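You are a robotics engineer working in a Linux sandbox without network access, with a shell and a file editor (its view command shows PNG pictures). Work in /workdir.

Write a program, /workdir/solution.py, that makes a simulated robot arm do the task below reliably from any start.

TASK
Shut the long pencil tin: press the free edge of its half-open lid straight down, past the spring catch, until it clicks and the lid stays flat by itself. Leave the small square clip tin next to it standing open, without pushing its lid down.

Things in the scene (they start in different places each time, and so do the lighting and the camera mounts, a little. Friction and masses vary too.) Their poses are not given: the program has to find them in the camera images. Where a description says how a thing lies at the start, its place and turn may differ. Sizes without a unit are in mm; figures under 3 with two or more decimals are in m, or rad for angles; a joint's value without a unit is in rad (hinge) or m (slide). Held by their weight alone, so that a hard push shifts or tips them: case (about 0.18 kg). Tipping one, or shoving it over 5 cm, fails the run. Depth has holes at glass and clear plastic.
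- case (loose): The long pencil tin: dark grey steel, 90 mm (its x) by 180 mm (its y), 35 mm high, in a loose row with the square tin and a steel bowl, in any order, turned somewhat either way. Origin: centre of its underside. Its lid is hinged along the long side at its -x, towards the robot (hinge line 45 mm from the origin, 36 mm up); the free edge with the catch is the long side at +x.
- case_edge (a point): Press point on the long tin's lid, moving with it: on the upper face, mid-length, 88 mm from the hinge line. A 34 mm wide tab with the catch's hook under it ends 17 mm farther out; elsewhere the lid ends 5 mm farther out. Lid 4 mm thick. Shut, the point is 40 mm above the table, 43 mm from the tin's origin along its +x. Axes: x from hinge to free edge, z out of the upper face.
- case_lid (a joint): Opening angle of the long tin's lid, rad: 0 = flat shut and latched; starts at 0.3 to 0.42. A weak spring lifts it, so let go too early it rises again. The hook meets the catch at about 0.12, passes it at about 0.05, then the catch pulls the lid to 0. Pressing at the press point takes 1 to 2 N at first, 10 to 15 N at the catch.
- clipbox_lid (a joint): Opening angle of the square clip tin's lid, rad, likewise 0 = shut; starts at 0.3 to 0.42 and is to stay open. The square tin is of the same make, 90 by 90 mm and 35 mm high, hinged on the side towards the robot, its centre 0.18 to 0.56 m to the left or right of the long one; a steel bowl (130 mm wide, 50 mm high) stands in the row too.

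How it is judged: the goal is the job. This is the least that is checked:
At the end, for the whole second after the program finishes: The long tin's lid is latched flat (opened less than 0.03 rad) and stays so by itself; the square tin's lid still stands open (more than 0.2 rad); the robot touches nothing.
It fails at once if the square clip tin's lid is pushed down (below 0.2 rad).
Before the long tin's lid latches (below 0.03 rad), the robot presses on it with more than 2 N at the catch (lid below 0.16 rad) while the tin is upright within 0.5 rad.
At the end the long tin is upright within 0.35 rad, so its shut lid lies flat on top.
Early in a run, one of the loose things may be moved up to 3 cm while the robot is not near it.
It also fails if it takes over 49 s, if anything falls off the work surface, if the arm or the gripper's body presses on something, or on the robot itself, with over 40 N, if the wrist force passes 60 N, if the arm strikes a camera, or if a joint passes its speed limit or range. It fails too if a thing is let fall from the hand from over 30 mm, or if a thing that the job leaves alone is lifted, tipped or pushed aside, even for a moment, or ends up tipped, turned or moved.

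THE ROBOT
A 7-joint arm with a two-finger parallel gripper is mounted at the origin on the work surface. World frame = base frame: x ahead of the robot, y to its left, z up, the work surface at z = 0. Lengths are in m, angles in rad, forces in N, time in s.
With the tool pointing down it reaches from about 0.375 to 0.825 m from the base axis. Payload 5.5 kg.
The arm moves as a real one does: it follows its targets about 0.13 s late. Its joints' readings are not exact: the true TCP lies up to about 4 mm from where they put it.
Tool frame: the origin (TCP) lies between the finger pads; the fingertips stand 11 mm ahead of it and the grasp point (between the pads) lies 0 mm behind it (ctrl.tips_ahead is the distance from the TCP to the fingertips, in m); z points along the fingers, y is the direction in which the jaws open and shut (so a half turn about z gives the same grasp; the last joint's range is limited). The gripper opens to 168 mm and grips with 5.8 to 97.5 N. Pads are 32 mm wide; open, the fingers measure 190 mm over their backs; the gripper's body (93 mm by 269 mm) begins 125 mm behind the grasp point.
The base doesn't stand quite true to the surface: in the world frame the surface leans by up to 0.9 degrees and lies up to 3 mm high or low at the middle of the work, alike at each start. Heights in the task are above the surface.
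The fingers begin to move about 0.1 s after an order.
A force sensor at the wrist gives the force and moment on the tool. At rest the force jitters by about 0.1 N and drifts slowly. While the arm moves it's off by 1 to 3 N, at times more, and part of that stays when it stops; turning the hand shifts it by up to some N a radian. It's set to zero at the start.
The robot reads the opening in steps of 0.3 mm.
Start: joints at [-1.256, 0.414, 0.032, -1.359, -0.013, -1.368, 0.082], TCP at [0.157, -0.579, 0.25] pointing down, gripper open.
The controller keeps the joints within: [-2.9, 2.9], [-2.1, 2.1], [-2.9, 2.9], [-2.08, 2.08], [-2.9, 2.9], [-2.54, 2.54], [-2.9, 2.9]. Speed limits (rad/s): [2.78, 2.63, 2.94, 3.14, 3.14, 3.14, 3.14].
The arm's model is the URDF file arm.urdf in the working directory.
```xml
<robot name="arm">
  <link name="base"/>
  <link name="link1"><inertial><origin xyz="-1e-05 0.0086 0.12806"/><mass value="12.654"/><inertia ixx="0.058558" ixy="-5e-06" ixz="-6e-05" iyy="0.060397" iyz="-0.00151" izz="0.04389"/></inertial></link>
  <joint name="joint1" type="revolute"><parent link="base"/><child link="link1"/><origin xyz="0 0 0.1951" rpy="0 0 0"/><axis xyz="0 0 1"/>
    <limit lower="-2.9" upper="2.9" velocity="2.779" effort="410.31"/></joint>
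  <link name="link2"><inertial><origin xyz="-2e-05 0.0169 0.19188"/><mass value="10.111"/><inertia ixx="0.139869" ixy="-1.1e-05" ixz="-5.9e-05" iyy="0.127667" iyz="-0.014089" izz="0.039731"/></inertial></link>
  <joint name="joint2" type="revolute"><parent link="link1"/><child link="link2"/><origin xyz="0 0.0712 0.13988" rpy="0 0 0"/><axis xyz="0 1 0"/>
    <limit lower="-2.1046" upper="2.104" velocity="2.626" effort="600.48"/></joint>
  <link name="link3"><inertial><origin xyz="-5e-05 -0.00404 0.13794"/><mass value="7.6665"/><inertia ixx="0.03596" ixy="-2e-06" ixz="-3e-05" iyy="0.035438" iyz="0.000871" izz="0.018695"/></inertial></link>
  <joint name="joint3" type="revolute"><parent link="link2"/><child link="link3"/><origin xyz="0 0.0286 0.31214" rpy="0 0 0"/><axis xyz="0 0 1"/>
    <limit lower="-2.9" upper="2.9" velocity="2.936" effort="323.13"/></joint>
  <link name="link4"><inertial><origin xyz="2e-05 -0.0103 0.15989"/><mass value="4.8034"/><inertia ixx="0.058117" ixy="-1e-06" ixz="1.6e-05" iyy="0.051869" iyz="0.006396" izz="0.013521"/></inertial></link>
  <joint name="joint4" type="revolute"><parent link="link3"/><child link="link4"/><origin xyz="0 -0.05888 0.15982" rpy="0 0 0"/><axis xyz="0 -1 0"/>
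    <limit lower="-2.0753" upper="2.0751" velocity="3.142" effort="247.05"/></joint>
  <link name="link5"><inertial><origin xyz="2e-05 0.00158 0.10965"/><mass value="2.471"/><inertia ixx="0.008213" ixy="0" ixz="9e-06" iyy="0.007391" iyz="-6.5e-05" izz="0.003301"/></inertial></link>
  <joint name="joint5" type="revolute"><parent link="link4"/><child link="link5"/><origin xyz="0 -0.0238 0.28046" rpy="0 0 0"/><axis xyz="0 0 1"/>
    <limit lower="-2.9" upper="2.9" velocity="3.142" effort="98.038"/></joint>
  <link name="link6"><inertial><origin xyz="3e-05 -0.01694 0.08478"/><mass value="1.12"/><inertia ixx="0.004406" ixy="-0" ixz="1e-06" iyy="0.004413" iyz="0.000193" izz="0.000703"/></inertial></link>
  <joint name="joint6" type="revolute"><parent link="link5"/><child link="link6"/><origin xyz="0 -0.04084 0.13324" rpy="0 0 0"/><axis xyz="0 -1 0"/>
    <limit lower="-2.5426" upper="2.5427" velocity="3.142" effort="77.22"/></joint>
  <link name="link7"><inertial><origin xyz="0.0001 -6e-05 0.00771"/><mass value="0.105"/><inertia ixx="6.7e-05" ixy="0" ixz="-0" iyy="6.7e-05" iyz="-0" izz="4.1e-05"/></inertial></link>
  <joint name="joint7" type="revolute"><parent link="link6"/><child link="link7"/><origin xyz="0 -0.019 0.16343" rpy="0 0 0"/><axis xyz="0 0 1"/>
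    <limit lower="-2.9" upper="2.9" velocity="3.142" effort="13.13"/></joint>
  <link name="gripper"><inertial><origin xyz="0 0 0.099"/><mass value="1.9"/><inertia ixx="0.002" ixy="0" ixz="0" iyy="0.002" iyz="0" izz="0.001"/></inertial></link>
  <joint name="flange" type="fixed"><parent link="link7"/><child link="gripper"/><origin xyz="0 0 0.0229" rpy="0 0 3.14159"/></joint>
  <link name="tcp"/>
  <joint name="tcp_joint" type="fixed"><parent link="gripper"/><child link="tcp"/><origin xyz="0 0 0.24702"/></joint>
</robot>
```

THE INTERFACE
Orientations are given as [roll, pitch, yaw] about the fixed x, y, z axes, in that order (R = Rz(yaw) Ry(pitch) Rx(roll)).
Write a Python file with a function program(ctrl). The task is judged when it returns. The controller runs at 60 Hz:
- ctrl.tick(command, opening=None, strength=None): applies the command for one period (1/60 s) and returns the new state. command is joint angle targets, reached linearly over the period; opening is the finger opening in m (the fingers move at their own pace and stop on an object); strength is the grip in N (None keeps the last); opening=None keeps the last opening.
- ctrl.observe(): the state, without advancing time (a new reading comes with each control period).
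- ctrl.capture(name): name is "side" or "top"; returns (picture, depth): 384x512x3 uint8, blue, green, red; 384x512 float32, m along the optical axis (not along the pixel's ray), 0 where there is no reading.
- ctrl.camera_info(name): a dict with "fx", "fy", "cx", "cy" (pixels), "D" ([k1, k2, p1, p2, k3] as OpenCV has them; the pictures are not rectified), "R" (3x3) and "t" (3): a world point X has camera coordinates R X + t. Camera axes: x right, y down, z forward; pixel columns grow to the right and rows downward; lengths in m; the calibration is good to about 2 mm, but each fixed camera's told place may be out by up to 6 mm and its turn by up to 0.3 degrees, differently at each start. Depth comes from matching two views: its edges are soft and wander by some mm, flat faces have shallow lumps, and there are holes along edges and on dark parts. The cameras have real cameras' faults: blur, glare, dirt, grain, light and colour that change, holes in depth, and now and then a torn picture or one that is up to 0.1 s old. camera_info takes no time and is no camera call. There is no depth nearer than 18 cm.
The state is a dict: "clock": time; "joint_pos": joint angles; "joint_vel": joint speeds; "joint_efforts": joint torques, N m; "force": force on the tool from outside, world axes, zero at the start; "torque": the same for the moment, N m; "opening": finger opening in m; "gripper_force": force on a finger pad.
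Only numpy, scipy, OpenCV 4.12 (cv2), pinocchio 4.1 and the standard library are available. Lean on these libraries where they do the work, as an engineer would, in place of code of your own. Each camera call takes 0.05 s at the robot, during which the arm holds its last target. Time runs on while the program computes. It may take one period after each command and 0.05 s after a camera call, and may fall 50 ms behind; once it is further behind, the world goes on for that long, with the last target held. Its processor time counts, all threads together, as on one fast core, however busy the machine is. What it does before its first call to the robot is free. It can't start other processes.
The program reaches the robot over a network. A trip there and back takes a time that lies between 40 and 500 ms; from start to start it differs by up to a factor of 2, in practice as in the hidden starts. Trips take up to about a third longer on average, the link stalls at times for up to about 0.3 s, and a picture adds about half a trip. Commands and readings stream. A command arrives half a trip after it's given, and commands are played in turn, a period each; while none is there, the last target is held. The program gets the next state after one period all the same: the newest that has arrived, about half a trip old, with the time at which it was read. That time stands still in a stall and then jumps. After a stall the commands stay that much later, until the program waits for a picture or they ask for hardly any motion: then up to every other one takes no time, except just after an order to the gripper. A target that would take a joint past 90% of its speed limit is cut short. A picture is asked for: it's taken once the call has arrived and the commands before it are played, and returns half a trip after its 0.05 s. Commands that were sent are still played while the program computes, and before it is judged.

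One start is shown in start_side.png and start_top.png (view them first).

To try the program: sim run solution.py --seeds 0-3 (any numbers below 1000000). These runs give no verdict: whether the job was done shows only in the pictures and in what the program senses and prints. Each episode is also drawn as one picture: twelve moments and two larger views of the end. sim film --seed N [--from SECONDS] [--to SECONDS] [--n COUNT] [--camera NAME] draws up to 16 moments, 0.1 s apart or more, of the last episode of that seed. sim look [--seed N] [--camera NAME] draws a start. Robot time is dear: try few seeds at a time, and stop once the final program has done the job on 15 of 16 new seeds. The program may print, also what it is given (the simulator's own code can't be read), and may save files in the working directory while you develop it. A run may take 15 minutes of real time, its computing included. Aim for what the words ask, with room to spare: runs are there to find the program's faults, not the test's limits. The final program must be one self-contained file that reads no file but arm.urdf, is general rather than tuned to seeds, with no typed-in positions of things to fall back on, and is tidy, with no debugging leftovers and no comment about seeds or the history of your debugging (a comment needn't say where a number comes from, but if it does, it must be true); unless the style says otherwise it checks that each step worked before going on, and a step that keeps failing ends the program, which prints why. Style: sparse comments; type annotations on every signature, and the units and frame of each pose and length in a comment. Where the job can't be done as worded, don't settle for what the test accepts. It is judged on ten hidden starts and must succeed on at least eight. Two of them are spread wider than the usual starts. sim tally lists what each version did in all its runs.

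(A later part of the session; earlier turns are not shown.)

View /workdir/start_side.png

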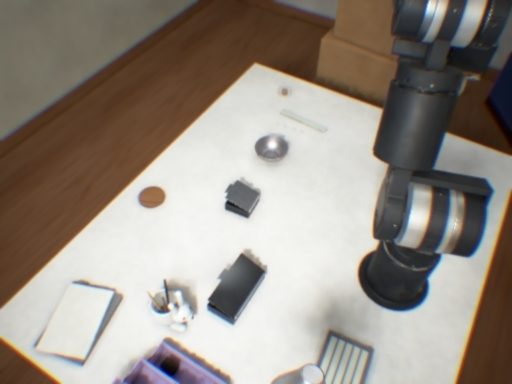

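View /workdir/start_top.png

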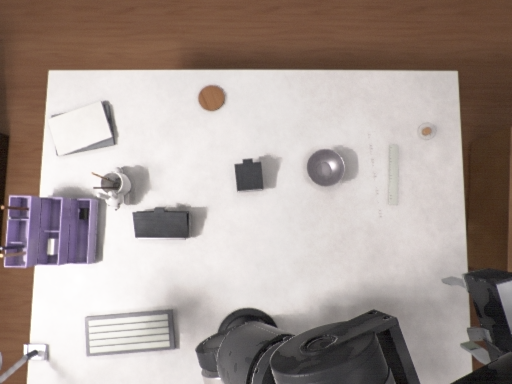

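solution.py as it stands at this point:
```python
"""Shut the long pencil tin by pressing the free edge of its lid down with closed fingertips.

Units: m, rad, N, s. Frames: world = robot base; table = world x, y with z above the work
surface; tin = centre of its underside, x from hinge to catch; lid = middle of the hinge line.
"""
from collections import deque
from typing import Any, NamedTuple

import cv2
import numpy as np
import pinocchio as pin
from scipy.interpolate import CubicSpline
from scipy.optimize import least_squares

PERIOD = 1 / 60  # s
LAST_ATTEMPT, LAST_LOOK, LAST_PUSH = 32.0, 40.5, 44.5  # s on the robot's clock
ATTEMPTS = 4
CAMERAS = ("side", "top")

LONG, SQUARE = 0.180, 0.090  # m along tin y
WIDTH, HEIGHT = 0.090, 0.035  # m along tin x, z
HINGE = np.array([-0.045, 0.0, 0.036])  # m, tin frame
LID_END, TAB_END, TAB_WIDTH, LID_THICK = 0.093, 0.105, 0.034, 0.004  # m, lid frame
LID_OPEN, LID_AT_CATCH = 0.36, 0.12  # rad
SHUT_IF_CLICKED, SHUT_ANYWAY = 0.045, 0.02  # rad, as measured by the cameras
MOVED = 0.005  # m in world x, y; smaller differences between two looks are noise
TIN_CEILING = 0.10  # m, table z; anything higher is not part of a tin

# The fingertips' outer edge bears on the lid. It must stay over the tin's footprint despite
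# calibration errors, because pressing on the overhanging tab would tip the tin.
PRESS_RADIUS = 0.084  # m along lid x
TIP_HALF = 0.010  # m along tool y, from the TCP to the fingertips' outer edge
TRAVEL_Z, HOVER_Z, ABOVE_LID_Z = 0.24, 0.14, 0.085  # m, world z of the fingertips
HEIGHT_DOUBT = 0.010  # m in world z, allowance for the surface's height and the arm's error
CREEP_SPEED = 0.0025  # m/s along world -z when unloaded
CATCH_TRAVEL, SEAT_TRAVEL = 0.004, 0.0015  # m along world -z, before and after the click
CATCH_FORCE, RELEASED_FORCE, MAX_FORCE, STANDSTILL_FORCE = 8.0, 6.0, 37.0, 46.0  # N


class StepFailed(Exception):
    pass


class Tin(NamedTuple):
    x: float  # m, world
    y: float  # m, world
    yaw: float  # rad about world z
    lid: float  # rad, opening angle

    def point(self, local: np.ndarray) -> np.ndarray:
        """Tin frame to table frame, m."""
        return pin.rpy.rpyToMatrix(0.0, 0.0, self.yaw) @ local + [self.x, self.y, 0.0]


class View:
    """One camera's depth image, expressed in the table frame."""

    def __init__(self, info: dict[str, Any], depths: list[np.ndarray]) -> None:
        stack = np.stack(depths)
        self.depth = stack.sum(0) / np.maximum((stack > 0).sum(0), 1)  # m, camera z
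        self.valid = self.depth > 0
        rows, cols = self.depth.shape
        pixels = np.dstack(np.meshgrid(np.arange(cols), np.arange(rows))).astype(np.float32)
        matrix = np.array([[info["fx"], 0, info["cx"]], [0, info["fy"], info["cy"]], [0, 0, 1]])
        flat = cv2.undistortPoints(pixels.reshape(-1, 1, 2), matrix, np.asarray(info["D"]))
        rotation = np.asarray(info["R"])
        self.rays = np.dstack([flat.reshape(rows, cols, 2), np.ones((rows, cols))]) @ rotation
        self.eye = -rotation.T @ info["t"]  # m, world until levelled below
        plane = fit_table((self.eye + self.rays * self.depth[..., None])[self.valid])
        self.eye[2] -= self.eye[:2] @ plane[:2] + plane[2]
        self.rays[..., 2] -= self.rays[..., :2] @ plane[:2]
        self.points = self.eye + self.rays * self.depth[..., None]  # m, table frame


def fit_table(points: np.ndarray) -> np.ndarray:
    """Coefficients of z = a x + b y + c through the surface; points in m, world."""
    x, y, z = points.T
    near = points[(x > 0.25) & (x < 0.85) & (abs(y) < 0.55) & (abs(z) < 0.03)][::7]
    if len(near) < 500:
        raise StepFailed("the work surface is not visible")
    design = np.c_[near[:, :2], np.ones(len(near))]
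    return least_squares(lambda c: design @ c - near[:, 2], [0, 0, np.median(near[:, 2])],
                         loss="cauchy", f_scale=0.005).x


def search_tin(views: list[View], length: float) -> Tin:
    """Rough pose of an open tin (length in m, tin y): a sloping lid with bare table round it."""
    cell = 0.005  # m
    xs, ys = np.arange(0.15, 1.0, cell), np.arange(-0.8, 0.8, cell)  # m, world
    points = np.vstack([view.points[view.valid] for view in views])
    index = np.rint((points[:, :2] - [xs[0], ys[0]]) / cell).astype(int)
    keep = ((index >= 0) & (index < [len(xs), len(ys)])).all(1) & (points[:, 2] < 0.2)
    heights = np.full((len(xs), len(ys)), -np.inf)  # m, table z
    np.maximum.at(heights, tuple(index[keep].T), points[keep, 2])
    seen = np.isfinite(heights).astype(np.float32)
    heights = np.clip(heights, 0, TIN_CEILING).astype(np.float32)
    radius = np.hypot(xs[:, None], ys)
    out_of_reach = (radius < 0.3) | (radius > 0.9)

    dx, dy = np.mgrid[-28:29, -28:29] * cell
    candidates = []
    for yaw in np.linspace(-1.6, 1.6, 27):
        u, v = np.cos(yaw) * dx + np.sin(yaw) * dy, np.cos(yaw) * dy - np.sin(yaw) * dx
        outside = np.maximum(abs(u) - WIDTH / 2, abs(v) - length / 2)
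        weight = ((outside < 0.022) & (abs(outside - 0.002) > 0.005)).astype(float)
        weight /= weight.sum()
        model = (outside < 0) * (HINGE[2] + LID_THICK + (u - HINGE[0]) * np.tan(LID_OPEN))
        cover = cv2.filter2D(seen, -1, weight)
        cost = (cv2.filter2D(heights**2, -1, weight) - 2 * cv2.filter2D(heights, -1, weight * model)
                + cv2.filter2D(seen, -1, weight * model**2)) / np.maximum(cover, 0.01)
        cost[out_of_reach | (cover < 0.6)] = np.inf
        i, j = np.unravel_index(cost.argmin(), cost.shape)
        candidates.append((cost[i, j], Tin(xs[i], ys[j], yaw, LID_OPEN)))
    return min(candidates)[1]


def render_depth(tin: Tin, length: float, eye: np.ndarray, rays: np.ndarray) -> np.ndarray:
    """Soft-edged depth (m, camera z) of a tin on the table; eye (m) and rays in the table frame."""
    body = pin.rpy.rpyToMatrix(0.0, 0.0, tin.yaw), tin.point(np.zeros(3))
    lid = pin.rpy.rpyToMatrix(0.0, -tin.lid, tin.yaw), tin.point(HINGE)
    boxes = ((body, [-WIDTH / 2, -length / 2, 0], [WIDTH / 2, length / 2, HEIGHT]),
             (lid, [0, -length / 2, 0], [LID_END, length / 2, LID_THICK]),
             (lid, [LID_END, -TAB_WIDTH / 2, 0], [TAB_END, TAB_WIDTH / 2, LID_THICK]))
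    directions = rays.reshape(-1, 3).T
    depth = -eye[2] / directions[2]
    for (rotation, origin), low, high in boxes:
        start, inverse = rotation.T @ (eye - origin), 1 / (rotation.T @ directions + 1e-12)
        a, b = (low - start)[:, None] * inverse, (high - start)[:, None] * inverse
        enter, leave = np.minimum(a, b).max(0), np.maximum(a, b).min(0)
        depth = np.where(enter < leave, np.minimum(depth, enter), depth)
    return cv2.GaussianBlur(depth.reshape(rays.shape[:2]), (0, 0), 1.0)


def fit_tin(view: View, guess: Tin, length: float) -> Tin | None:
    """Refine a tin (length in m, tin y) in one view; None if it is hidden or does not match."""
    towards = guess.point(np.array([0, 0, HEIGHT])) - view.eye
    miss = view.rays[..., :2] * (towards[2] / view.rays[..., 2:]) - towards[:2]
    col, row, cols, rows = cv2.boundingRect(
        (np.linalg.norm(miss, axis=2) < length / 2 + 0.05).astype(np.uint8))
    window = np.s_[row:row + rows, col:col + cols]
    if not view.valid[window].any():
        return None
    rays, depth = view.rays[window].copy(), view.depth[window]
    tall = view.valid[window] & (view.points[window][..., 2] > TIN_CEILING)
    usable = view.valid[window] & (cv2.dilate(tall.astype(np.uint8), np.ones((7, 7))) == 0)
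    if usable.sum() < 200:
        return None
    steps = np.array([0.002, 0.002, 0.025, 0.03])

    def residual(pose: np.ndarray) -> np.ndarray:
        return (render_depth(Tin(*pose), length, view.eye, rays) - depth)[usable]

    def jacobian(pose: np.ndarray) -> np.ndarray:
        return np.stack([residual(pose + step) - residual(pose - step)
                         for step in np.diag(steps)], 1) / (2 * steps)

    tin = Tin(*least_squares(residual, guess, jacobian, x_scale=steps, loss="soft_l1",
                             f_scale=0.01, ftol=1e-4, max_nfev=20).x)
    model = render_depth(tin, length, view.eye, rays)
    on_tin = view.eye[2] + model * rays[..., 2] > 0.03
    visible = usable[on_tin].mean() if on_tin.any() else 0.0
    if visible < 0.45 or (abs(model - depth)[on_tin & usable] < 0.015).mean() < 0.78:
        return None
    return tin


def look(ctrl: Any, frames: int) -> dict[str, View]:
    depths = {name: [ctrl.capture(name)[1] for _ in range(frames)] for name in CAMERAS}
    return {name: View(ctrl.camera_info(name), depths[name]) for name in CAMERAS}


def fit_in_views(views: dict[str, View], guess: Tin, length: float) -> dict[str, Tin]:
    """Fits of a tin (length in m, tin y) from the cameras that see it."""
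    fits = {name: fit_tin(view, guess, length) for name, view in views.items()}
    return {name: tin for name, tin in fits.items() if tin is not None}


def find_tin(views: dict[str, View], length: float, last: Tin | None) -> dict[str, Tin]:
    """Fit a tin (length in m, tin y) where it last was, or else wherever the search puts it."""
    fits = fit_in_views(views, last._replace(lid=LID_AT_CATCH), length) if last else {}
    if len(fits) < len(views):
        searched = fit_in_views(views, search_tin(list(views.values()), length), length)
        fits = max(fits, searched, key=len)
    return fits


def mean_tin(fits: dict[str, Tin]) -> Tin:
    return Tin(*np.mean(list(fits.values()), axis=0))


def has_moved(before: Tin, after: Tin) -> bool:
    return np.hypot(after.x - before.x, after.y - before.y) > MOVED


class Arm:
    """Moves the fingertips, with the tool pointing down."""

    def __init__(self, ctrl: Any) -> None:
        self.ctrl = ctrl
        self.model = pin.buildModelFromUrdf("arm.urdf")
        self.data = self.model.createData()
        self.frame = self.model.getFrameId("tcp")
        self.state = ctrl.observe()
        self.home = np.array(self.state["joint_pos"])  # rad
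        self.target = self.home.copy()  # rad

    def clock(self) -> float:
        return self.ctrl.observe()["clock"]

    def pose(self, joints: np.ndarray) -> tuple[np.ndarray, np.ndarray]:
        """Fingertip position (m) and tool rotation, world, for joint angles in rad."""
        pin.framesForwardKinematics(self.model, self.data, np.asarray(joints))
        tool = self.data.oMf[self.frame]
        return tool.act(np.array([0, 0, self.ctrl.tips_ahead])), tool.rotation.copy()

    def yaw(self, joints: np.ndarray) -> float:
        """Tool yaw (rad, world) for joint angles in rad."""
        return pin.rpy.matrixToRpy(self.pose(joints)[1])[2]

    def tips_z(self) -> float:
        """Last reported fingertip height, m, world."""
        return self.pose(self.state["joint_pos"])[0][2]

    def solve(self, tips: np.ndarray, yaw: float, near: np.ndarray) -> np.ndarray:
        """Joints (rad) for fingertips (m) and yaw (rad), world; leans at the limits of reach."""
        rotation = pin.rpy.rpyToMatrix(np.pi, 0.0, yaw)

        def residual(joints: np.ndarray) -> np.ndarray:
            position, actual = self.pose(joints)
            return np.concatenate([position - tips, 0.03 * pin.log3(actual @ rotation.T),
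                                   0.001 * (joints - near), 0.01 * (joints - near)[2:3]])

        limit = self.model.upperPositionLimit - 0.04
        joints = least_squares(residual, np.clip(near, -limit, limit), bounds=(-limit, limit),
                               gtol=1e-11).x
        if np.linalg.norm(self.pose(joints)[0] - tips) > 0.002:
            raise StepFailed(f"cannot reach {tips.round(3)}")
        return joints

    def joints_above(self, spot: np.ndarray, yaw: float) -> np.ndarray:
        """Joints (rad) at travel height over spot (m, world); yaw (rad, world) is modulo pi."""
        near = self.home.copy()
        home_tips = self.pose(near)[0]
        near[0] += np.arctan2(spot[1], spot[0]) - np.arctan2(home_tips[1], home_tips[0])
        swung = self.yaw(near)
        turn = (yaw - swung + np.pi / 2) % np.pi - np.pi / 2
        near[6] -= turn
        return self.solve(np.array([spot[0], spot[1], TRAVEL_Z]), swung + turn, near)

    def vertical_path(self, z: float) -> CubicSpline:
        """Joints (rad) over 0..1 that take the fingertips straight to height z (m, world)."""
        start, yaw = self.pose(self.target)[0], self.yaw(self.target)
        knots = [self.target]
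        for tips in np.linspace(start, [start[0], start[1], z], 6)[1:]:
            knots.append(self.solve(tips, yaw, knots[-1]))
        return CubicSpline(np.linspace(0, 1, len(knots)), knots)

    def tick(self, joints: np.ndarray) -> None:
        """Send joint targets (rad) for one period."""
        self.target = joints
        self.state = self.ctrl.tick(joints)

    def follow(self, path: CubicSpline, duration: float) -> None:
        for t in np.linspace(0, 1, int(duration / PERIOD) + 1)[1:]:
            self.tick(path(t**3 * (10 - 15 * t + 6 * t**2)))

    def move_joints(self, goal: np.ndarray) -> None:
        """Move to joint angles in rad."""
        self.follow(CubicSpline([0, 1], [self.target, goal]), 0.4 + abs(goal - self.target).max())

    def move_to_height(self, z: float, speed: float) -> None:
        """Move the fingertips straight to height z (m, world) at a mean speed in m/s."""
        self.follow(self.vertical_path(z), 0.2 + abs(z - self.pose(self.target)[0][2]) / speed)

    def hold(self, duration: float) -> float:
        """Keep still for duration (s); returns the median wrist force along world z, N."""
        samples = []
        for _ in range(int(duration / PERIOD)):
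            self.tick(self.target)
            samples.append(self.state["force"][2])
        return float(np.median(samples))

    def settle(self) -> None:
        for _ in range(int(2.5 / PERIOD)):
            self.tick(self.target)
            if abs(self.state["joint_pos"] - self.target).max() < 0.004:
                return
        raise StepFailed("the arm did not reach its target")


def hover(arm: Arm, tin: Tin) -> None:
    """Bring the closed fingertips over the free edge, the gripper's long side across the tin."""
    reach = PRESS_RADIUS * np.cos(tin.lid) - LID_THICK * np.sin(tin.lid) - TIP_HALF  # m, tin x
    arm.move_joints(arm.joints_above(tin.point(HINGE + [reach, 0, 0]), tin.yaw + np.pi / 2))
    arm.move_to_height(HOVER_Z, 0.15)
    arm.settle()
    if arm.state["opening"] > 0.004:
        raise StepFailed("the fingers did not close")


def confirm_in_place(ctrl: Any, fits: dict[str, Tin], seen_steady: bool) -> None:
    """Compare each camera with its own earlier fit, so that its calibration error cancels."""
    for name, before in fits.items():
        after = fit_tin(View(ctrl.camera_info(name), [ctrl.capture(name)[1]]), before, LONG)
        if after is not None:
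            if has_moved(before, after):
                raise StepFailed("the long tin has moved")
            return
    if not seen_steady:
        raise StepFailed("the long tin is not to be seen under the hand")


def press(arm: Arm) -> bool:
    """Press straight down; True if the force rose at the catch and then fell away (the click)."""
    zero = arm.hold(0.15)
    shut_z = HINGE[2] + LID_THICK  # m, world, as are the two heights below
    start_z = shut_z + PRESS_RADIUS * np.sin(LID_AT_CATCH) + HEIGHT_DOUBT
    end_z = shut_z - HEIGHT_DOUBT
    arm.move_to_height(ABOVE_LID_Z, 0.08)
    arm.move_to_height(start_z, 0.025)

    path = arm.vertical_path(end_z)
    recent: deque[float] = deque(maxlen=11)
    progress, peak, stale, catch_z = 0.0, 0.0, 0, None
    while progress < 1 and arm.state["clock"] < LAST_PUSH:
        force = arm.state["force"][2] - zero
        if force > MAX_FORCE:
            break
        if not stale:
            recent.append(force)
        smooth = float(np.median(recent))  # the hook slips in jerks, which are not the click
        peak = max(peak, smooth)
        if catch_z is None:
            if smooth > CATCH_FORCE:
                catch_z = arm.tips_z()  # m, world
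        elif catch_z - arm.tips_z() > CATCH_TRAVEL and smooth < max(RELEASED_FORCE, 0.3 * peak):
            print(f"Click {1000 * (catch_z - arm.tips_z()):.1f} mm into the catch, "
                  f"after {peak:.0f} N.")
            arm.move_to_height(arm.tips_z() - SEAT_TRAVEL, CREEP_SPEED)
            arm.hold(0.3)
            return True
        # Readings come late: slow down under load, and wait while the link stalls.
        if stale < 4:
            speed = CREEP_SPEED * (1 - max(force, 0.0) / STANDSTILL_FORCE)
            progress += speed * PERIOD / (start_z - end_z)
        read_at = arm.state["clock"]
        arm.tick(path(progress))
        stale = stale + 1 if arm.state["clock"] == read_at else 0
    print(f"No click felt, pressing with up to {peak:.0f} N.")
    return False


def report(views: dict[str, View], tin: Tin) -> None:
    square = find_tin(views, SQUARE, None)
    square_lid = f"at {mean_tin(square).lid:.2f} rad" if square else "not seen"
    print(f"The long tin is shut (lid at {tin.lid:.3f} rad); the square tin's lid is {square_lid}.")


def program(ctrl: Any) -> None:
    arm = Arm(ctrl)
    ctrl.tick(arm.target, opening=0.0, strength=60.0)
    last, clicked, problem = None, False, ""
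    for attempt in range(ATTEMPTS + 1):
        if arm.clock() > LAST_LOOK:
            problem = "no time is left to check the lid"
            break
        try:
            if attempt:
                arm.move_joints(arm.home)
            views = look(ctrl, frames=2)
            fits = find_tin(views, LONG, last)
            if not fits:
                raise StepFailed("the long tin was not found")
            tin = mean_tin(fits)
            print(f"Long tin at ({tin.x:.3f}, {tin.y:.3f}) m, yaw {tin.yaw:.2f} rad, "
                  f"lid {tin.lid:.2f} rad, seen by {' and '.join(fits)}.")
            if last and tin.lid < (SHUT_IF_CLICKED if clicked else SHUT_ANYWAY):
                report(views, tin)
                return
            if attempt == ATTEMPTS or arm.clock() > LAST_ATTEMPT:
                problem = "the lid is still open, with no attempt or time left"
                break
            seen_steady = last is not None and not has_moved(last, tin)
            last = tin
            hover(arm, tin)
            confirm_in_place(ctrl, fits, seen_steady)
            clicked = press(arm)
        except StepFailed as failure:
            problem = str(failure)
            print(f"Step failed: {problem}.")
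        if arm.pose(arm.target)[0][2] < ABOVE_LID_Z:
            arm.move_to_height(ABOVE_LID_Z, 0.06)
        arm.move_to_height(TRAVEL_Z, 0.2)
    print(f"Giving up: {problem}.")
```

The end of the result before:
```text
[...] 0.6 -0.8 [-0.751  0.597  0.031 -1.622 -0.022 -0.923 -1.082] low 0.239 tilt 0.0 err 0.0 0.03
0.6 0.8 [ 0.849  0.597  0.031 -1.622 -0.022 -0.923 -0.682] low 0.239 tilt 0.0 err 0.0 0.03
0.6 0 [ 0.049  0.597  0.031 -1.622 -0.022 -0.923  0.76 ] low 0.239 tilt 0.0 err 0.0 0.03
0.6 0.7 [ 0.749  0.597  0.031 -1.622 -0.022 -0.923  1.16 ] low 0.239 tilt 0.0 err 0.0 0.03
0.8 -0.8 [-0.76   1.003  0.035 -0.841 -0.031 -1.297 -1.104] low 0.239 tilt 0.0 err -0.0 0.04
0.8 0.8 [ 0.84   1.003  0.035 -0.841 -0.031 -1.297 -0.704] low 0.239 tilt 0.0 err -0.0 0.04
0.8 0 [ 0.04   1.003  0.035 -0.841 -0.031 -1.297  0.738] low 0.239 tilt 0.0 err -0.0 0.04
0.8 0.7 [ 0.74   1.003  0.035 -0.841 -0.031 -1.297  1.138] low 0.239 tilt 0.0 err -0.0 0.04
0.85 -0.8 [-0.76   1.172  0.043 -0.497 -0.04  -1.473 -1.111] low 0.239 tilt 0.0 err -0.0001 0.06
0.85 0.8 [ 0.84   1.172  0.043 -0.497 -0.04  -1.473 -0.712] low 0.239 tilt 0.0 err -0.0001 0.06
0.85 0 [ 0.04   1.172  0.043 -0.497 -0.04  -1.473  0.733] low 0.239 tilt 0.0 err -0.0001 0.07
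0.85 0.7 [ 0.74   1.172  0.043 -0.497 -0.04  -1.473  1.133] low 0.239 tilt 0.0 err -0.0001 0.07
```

```bash
cd /workdir; sim run solution.py --seeds 2,3,5,6
```

```text
seed 2: ran (28.69 s, 1.04 s of it while the program computed)
  peaks (forces smoothed over 0.04 s; joint_speed as a share of its limit): {'wrist_N': 22.21, 'joint_speed': 0.55}
  printed:
    Long tin at (0.574, 0.274) m, yaw -0.20 rad, lid 0.36 rad, seen by side and top.
    Click 7.2 mm into the catch, after 22 N.
    Long tin at (0.570, 0.275) m, yaw -0.21 rad, lid -0.01 rad, seen by side and top.
    The long tin is shut (lid at -0.006 rad); the square tin's lid is at 0.33 rad.
seed 3: ran (27.45 s, 1.02 s of it while the program computed)
  peaks (forces smoothed over 0.04 s; joint_speed as a share of its limit): {'wrist_N': 24.44, 'joint_speed': 0.44}
  printed:
    Long tin at (0.500, -0.194) m, yaw 0.02 rad, lid 0.37 rad, seen by side and top.
    Click 6.4 mm into the catch, after 23 N.
    Long tin at (0.496, -0.194) m, yaw 0.01 rad, lid 0.01 rad, seen by side and top.
    The long tin is shut (lid at 0.006 rad); the square tin's lid is at 0.38 rad.
seed 5: ran (26.11 s, 0.97 s of it while the program computed)
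  peaks (forces smoothed over 0.04 s; joint_speed as a share of its limit): {'wrist_N': 24.3, 'joint_speed': 0.52}
  printed:
    Long tin at (0.507, -0.012) m, yaw -0.64 rad, lid 0.39 rad, seen by side and top.
    Click 5.9 mm into the catch, after 23 N.
    Long tin at (0.502, -0.008) m, yaw -0.63 rad, lid 0.00 rad, seen by side and top.
    The long tin is shut (lid at 0.003 rad); the square tin's lid is at 0.39 rad.
seed 6: ran (27.76 s, 1.01 s of it while the program computed)
  peaks (forces smoothed over 0.04 s; joint_speed as a share of its limit): {'wrist_N': 24.47, 'joint_speed': 0.51}
  printed:
    Long tin at (0.539, -0.002) m, yaw -0.25 rad, lid 0.40 rad, seen by side and top.
    Click 6.1 mm into the catch, after 24 N.
    Long tin at (0.533, 0.000) m, yaw -0.25 rad, lid 0.02 rad, seen by side and top.
    The long tin is shut (lid at 0.017 rad); the square tin's lid is at 0.38 rad.
seed 2 drawn, picture: /workdir/pics/film_17_2.png
seed 3 drawn, picture: /workdir/pics/film_17_3.png
seed 5 drawn, picture: /workdir/pics/film_17_5.png
seed 6 drawn, picture: /workdir/pics/film_17_6.png
4 run
```

View /workdir/pics/film_17_5.png

```bash
cd /workdir; sim film --seed 2 --from 7 --to 23 --n 6 --camera side
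```

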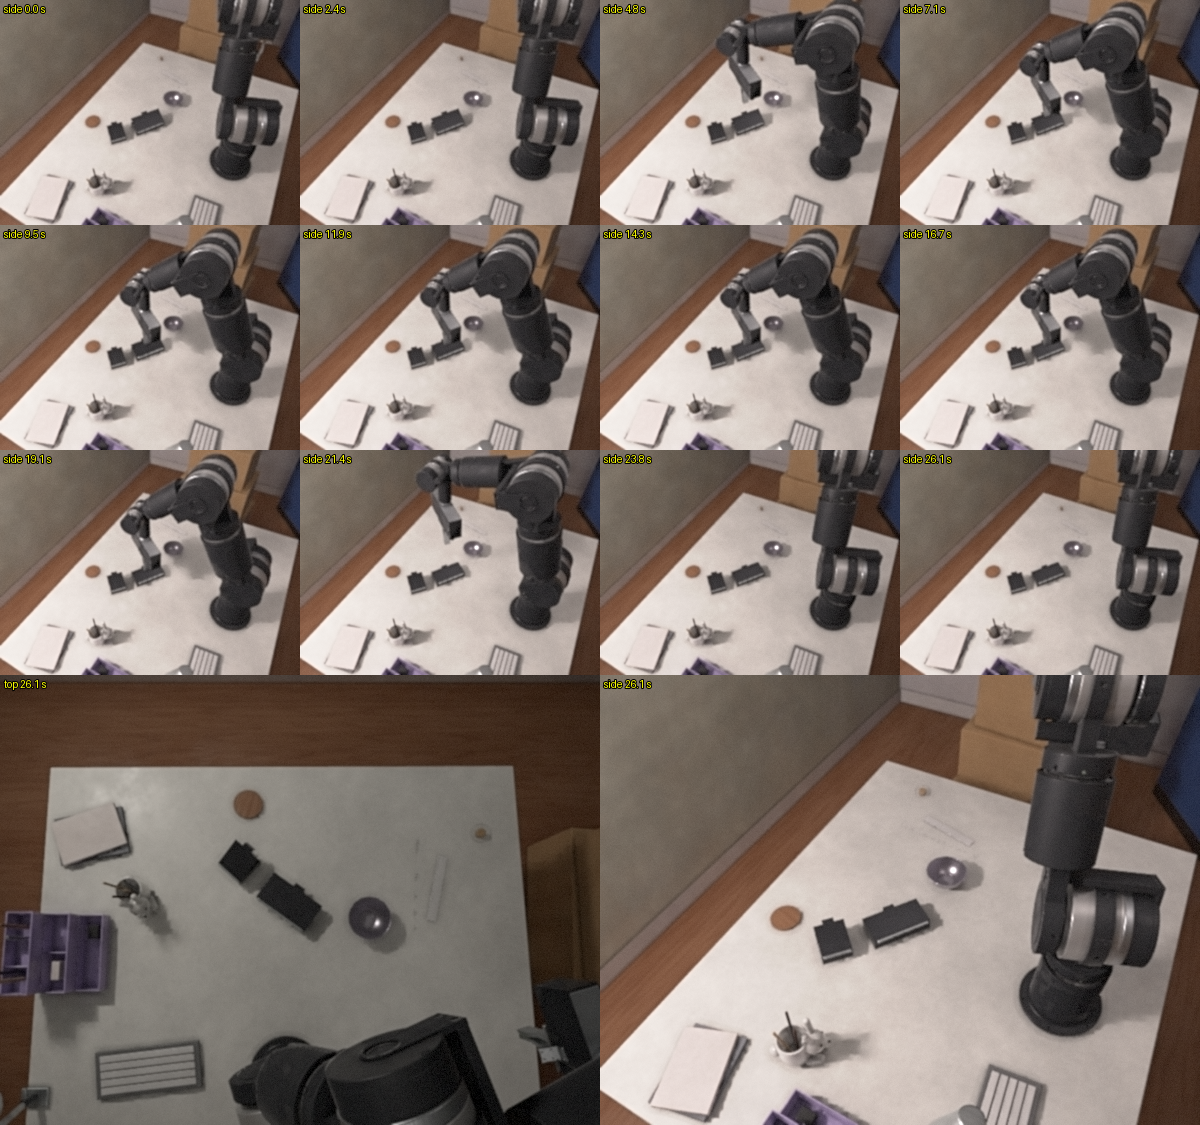

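```text
picture: /workdir/pics/part_0_2.png
```

```bash
cd /workdir; python3 - <<'E'
s=open('solution.py').read()
s=s.replace("seen_steady: bool","must_see: bool").replace("    if not seen_steady:","    if must_see:")
s=s.replace("""            seen_steady = last is not None and not has_moved(last, tin)
            last = tin
""","""            first_sighting, last = last is None, tin
""").replace("fits, seen_steady)","fits, must_see=first_sighting)")
s=s.replace('''def has_moved(before: Tin, after: Tin) -> bool:
    return np.hypot(after.x - before.x, after.y - before.y) > MOVED


''','').replace("if has_moved(before, after):","if np.hypot(after.x - before.x, after.y - before.y) > MOVED:")
s=s.replace("steps = np.array([0.002, 0.002, 0.025, 0.03])","steps = np.array([0.002, 0.002, 0.025, 0.03])  # units and frames as in Tin")
s=s.replace("dx, dy = np.mgrid[-28:29, -28:29] * cell","dx, dy = np.mgrid[-28:29, -28:29] * cell  # m from the tin's centre, world axes")
s=s.replace("HEIGHT])) - view.eye\n","HEIGHT])) - view.eye  # m, table frame\n")
s=s.replace("self.yaw(self.target)\n","self.yaw(self.target)  # m, rad, world\n")
s=s.replace("home_tips = self.pose(near)[0]\n","home_tips = self.pose(near)[0]  # m, world\n")
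open('solution.py','w').write(s)
E
sim run solution.py --seeds 100-107
```

```text
seed 100: ran (28.2 s, 1.06 s of it while the program computed)
  peaks (forces smoothed over 0.04 s; joint_speed as a share of its limit): {'wrist_N': 23.62, 'joint_speed': 0.47}
  printed:
    Long tin at (0.527, -0.110) m, yaw -0.62 rad, lid 0.35 rad, seen by side and top.
    Click 5.6 mm into the catch, after 22 N.
    Long tin at (0.523, -0.107) m, yaw -0.62 rad, lid -0.00 rad, seen by side and top.
    The long tin is shut (lid at -0.000 rad); the square tin's lid is at 0.34 rad.
seed 101: ran (28.01 s, 1.07 s of it while the program computed)
  peaks (forces smoothed over 0.04 s; joint_speed as a share of its limit): {'wrist_N': 23.58, 'joint_speed': 0.52}
  printed:
    Long tin at (0.603, -0.014) m, yaw 0.45 rad, lid 0.29 rad, seen by side and top.
    Click 6.1 mm into the catch, after 22 N.
    Long tin at (0.598, -0.016) m, yaw 0.44 rad, lid 0.01 rad, seen by side and top.
    The long tin is shut (lid at 0.013 rad); the square tin's lid is at 0.39 rad.
seed 102: ran (27.65 s, 1.09 s of it while the program computed)
  peaks (forces smoothed over 0.04 s; joint_speed as a share of its limit): {'wrist_N': 23.39, 'joint_speed': 0.46}
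  printed:
    Long tin at (0.564, -0.245) m, yaw -0.21 rad, lid 0.36 rad, seen by side and top.
    Click 6.7 mm into the catch, after 22 N.
    Long tin at (0.559, -0.244) m, yaw -0.21 rad, lid 0.02 rad, seen by side and top.
    The long tin is shut (lid at 0.016 rad); the square tin's lid is at 0.39 rad.
seed 103: ran (26.75 s, 1.03 s of it while the program computed)
  peaks (forces smoothed over 0.04 s; joint_speed as a share of its limit): {'wrist_N': 24.6, 'joint_speed': 0.5}
  printed:
    Long tin at (0.441, -0.113) m, yaw 0.26 rad, lid 0.39 rad, seen by side and top.
    Click 6.0 mm into the catch, after 24 N.
    Long tin at (0.435, -0.113) m, yaw 0.26 rad, lid -0.00 rad, seen by side and top.
    The long tin is shut (lid at -0.002 rad); the square tin's lid is at 0.31 rad.
seed 104: ran (27.66 s, 1.05 s of it while the program computed)
  peaks (forces smoothed over 0.04 s; joint_speed as a share of its limit): {'wrist_N': 24.66, 'joint_speed': 0.55}
  printed:
    Long tin at (0.529, 0.300) m, yaw -0.37 rad, lid 0.32 rad, seen by side and top.
    Click 6.2 mm into the catch, after 23 N.
    Long tin at (0.523, 0.302) m, yaw -0.38 rad, lid 0.01 rad, seen by side and top.
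    The long tin is shut (lid at 0.010 rad); the square tin's lid is at 0.34 rad.
seed 105: ran (28.39 s, 1.04 s of it while the program computed)
  peaks (forces smoothed over 0.04 s; joint_speed as a share of its limit): {'wrist_N': 23.94, 'joint_speed': 0.44}
  printed:
    Long tin at (0.535, -0.223) m, yaw -0.05 rad, lid 0.34 rad, seen by side and top.
    Click 7.1 mm into the catch, after 23 N.
    Long tin at (0.530, -0.223) m, yaw -0.05 rad, lid 0.01 rad, seen by side and top.
    The long tin is shut (lid at 0.008 rad); the square tin's lid is at 0.33 rad.
seed 106: ran (26.19 s, 1.05 s of it while the program computed)
  peaks (forces smoothed over 0.04 s; joint_speed as a share of its limit): {'wrist_N': 22.68, 'joint_speed': 0.47}
  printed:
    Long tin at (0.584, -0.085) m, yaw -0.09 rad, lid 0.31 rad, seen by side and top.
    Click 5.7 mm into the catch, after 22 N.
    Long tin at (0.578, -0.085) m, yaw -0.10 rad, lid 0.02 rad, seen by side and top.
    The long tin is shut (lid at 0.023 rad); the square tin's lid is at 0.31 rad.
seed 107: ran (28.34 s, 0.95 s of it while the program computed)
  peaks (forces smoothed over 0.04 s; joint_speed as a share of its limit): {'wrist_N': 22.87, 'joint_speed': 0.47}
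  printed:
    Long tin at (0.496, -0.060) m, yaw -0.05 rad, lid 0.29 rad, seen by side and top.
    Click 6.4 mm into the catch, after 22 N.
    Long tin at (0.490, -0.060) m, yaw -0.03 rad, lid 0.01 rad, seen by side and top.
    The long tin is shut (lid at 0.009 rad); the square tin's lid is at 0.37 rad.
seed 100 drawn, picture: /workdir/pics/film_25_100.png
seed 101 drawn, picture: /workdir/pics/film_25_101.png
seed 102 drawn, picture: /workdir/pics/film_25_102.png
seed 103 drawn, picture: /workdir/pics/film_25_103.png
seed 104 drawn, picture: /workdir/pics/film_25_104.png
seed 105 drawn, picture: /workdir/pics/film_25_105.png
seed 106 drawn, picture: /workdir/pics/film_25_106.png
seed 107 drawn, picture: /workdir/pics/film_25_107.png
8 run
```

```bash
cd /workdir; sim run solution.py --seeds 108-115
```

View /workdir/pics/film_25_106.png

```text
seed 108: ran (27.33 s, 1.02 s of it while the program computed)
  peaks (forces smoothed over 0.04 s; joint_speed as a share of its limit): {'wrist_N': 22.86, 'joint_speed': 0.47}
  printed:
    Long tin at (0.518, -0.042) m, yaw -0.02 rad, lid 0.30 rad, seen by side and top.
    Click 6.4 mm into the catch, after 22 N.
    Long tin at (0.513, -0.041) m, yaw -0.03 rad, lid 0.00 rad, seen by side and top.
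    The long tin is shut (lid at 0.004 rad); the square tin's lid is at 0.40 rad.
seed 109: ran (27.58 s, 1.1 s of it while the program computed)
  peaks (forces smoothed over 0.04 s; joint_speed as a share of its limit): {'wrist_N': 24.34, 'joint_speed': 0.52}
  printed:
    Long tin at (0.597, -0.015) m, yaw -0.55 rad, lid 0.39 rad, seen by side and top.
    Click 6.3 mm into the catch, after 23 N.
    Long tin at (0.592, -0.012) m, yaw -0.54 rad, lid 0.01 rad, seen by side and top.
    The long tin is shut (lid at 0.010 rad); the square tin's lid is at 0.37 rad.
seed 110: ran (28.6 s, 1.04 s of it while the program computed)
  peaks (forces smoothed over 0.04 s; joint_speed as a share of its limit): {'wrist_N': 24.71, 'joint_speed': 0.54}
  printed:
    Long tin at (0.452, 0.083) m, yaw 0.02 rad, lid 0.36 rad, seen by side and top.
    Click 5.7 mm into the catch, after 23 N.
    Long tin at (0.446, 0.084) m, yaw 0.02 rad, lid -0.01 rad, seen by side and top.
    The long tin is shut (lid at -0.006 rad); the square tin's lid is at 0.34 rad.
seed 111: ran (28.2 s, 1.04 s of it while the program computed)
  peaks (forces smoothed over 0.04 s; joint_speed as a share of its limit): {'wrist_N': 23.24, 'joint_speed': 0.45}
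  printed:
    Long tin at (0.557, -0.122) m, yaw 0.09 rad, lid 0.33 rad, seen by side and top.
    Click 6.6 mm into the catch, after 22 N.
    Long tin at (0.553, -0.122) m, yaw 0.08 rad, lid -0.01 rad, seen by side and top.
    The long tin is shut (lid at -0.006 rad); the square tin's lid is at 0.38 rad.
seed 112: ran (26.92 s, 1.01 s of it while the program computed)
  peaks (forces smoothed over 0.04 s; joint_speed as a share of its limit): {'wrist_N': 23.24, 'joint_speed': 0.55}
  printed:
    Long tin at (0.487, 0.276) m, yaw -0.69 rad, lid 0.31 rad, seen by side and top.
    Click 6.1 mm into the catch, after 22 N.
    Long tin at (0.483, 0.280) m, yaw -0.68 rad, lid 0.00 rad, seen by side and top.
    The long tin is shut (lid at 0.002 rad); the square tin's lid is at 0.38 rad.
seed 113: ran (26.95 s, 1.07 s of it while the program computed)
  peaks (forces smoothed over 0.04 s; joint_speed as a share of its limit): {'wrist_N': 22.57, 'joint_speed': 0.45}
  printed:
    Long tin at (0.591, -0.177) m, yaw 0.13 rad, lid 0.30 rad, seen by side and top.
    Click 5.8 mm into the catch, after 22 N.
    Long tin at (0.585, -0.177) m, yaw 0.12 rad, lid 0.02 rad, seen by side and top.
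    The long tin is shut (lid at 0.016 rad); the square tin's lid is at 0.32 rad.
seed 114: ran (26.57 s, 1.07 s of it while the program computed)
  peaks (forces smoothed over 0.04 s; joint_speed as a share of its limit): {'wrist_N': 24.4, 'joint_speed': 0.47}
  printed:
    Long tin at (0.609, -0.117) m, yaw 0.15 rad, lid 0.32 rad, seen by side and top.
    Click 6.7 mm into the catch, after 24 N.
    Long tin at (0.602, -0.117) m, yaw 0.14 rad, lid -0.00 rad, seen by side and top.
    The long tin is shut (lid at -0.005 rad); the square tin's lid is at 0.38 rad.
seed 115: ran (29.41 s, 1.07 s of it while the program computed)
  peaks (forces smoothed over 0.04 s; joint_speed as a share of its limit): {'wrist_N': 23.26, 'joint_speed': 0.43}
  printed:
    Long tin at (0.400, -0.221) m, yaw 0.17 rad, lid 0.30 rad, seen by side and top.
    Click 6.3 mm into the catch, after 22 N.
    Long tin at (0.395, -0.220) m, yaw 0.17 rad, lid 0.01 rad, seen by side and top.
    The long tin is shut (lid at 0.005 rad); the square tin's lid is at 0.32 rad.
seed 108 drawn, picture: /workdir/pics/film_33_108.png
seed 109 drawn, picture: /workdir/pics/film_33_109.png
seed 110 drawn, picture: /workdir/pics/film_33_110.png
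seed 111 drawn, picture: /workdir/pics/film_33_111.png
seed 112 drawn, picture: /workdir/pics/film_33_112.png
seed 113 drawn, picture: /workdir/pics/film_33_113.png
seed 114 drawn, picture: /workdir/pics/film_33_114.png
seed 115 drawn, picture: /workdir/pics/film_33_115.png
8 run
```

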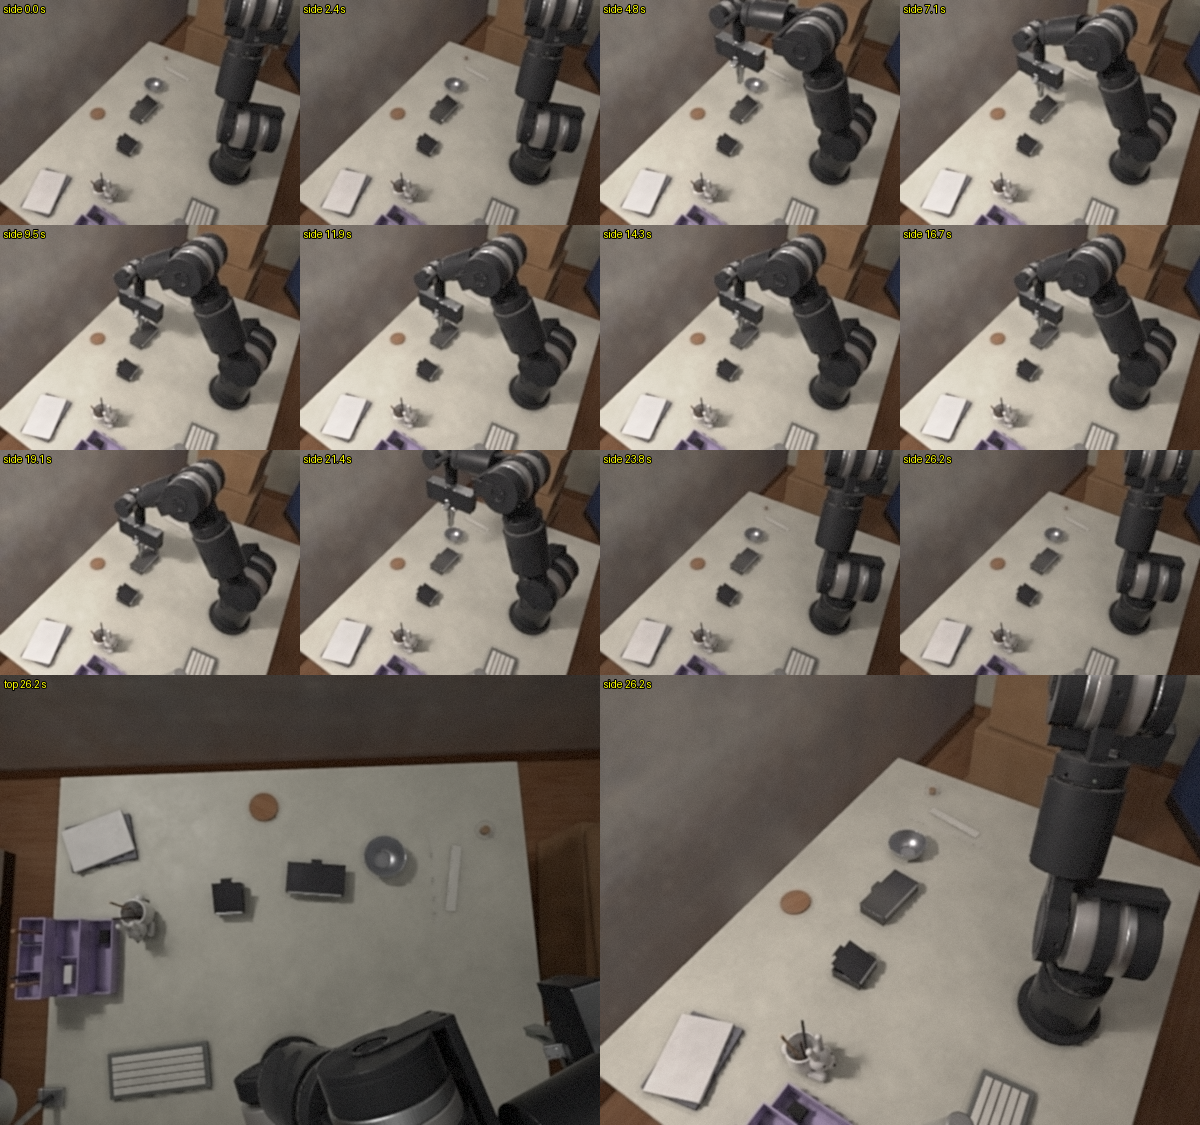

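```bash
cd /workdir; cat > dev/mock.py <<'E'
import sys,pickle;sys.path.insert(0,'.')
import solution as S, numpy as np
d=pickle.load(open('data/s2.pkl','rb'))
class C:
    tips_ahead=.011
    def __init__(s,mode):
        s.mode=mode;s.t=0;s.q=[np.array([-1.256,.414,.032,-1.359,-.013,-1.368,.082])]*30;s.f=0;s.peak=0;s.a=S.Arm(s)
    def observe(s): return dict(clock=s.t,joint_pos=s.q[-30],force=np.array([0,0,s.f]),opening=0.)
    def tick(s,q,opening=None,strength=None):
        s.t+=1/60;s.q.append(q);z=s.a.pose(s.q[-30])[0][2]*1000
        s.f=max(0,13*(46-z)) if s.mode=='jam' else np.interp(z,[30,39,40.5,44,46,48,70,71],[120,2,2,22,22,2,2,0]);s.peak=max(s.peak,s.f);return s.observe()
    def capture(s,n):
        s.t+=.7;im,dep=d[n][0];return im,dep*(s.mode!='blind')
    def camera_info(s,n):
        I=dict(d['info'][n])
        if s.mode=='moved' and s.t>4: I['t']=I['t']-I['R']@[.02,.015,0]
        return I
for m in('moved','jam','blind'):
    print('--',m);c=C(m);S.program(c);print('end',round(c.t,1),'s, peak',round(c.peak,1),'N, z',c.a.pose(c.q[-1])[0][2].round(3))
E
python3 dev/mock.py; sim tally; sed -n 1,45p solution.py
```

```text
-- moved
Long tin at (0.574, 0.275) m, yaw -0.21 rad, lid 0.37 rad, seen by side and top.
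Step failed: the long tin has moved.
Long tin at (0.594, 0.290) m, yaw -0.22 rad, lid 0.37 rad, seen by side and top.
Click 6.1 mm into the catch, after 22 N.
Long tin at (0.594, 0.290) m, yaw -0.21 rad, lid 0.38 rad, seen by side and top.
Giving up: the lid is still open, with no attempt or time left.
end 36.0 s, peak 22.0 N, z 0.239
-- jam
Long tin at (0.574, 0.275) m, yaw -0.21 rad, lid 0.37 rad, seen by side and top.
No click felt, pressing with up to 36 N.
Long tin at (0.574, 0.275) m, yaw -0.21 rad, lid 0.37 rad, seen by side and top.
No click felt, pressing with up to 36 N.
Long tin at (0.574, 0.275) m, yaw -0.21 rad, lid 0.37 rad, seen by side and top.
Giving up: the lid is still open, with no attempt or time left.
end 44.1 s, peak 41.4 N, z 0.239
-- blind
Step failed: the work surface is not visible.
Step failed: the work surface is not visible.
Step failed: the work surface is not visible.
Step failed: the work surface is not visible.
Step failed: the work surface is not visible.
Giving up: the work surface is not visible.
end 16.6 s, peak 0 N, z 0.24
version 1, dev/grab.py: 8 runs, on seeds 0-7; peak wrist force 0 N, highest fall 0 mm, largest shift of a thing to be left alone 0 mm
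version 2, dev/exp.py: 2 runs, on seeds 0-1; peak wrist force 25 N, highest fall 0 mm, largest shift of a thing to be left alone 0 mm
version 3, dev/exp.py: 3 runs, on seeds 0-1,4; peak wrist force 27 N, highest fall 0 mm, largest shift of a thing to be left alone 0 mm
version 4, solution.py: 4 runs, on seeds 2-3,5-6; peak wrist force 24 N, highest fall 0 mm, largest shift of a thing to be left alone 0 mm
version 5, solution.py as it stands: 16 runs, on seeds 100-115; peak wrist force 25 N, highest fall 0 mm, largest shift of a thing to be left alone 0 mm
"""Shut the long pencil tin by pressing the free edge of its lid down with closed fingertips.

Units: m, rad, N, s. Frames: world = robot base; table = world x, y with z above the work
surface; tin = centre of its underside, x from hinge to catch; lid = middle of the hinge line.
"""
from collections import deque
from typing import Any, NamedTuple

import cv2
import numpy as np
import pinocchio as pin
from scipy.interpolate import CubicSpline
from scipy.optimize import least_squares

PERIOD = 1 / 60  # s
LAST_ATTEMPT, LAST_LOOK, LAST_PUSH = 32.0, 40.5, 44.5  # s on the robot's clock
ATTEMPTS = 4
CAMERAS = ("side", "top")

LONG, SQUARE = 0.180, 0.090  # m along tin y
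WIDTH, HEIGHT = 0.090, 0.035  # m along tin x, z
HINGE = np.array([-0.045, 0.0, 0.036])  # m, tin frame
LID_END, TAB_END, TAB_WIDTH, LID_THICK = 0.093, 0.105, 0.034, 0.004  # m, lid frame
LID_OPEN, LID_AT_CATCH = 0.36, 0.12  # rad
SHUT_IF_CLICKED, SHUT_ANYWAY = 0.045, 0.02  # rad, as measured by the cameras
MOVED = 0.005  # m in world x, y; smaller differences between two looks are noise
TIN_CEILING = 0.10  # m, table z; anything higher is not part of a tin

# The fingertips' outer edge bears on the lid. It must stay over the tin's footprint despite
# calibration errors, because pressing on the overhanging tab would tip the tin.
PRESS_RADIUS = 0.084  # m along lid x
TIP_HALF = 0.010  # m along tool y, from the TCP to the fingertips' outer edge
TRAVEL_Z, HOVER_Z, ABOVE_LID_Z = 0.24, 0.14, 0.085  # m, world z of the fingertips
HEIGHT_DOUBT = 0.010  # m in world z, allowance for the surface's height and the arm's error
CREEP_SPEED = 0.0025  # m/s along world -z when unloaded
CATCH_TRAVEL, SEAT_TRAVEL = 0.004, 0.0015  # m along world -z, before and after the click
CATCH_FORCE, RELEASED_FORCE, MAX_FORCE, STANDSTILL_FORCE = 8.0, 6.0, 37.0, 46.0  # N


class StepFailed(Exception):
    pass


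class Tin(NamedTuple):
    x: float  # m, world
```

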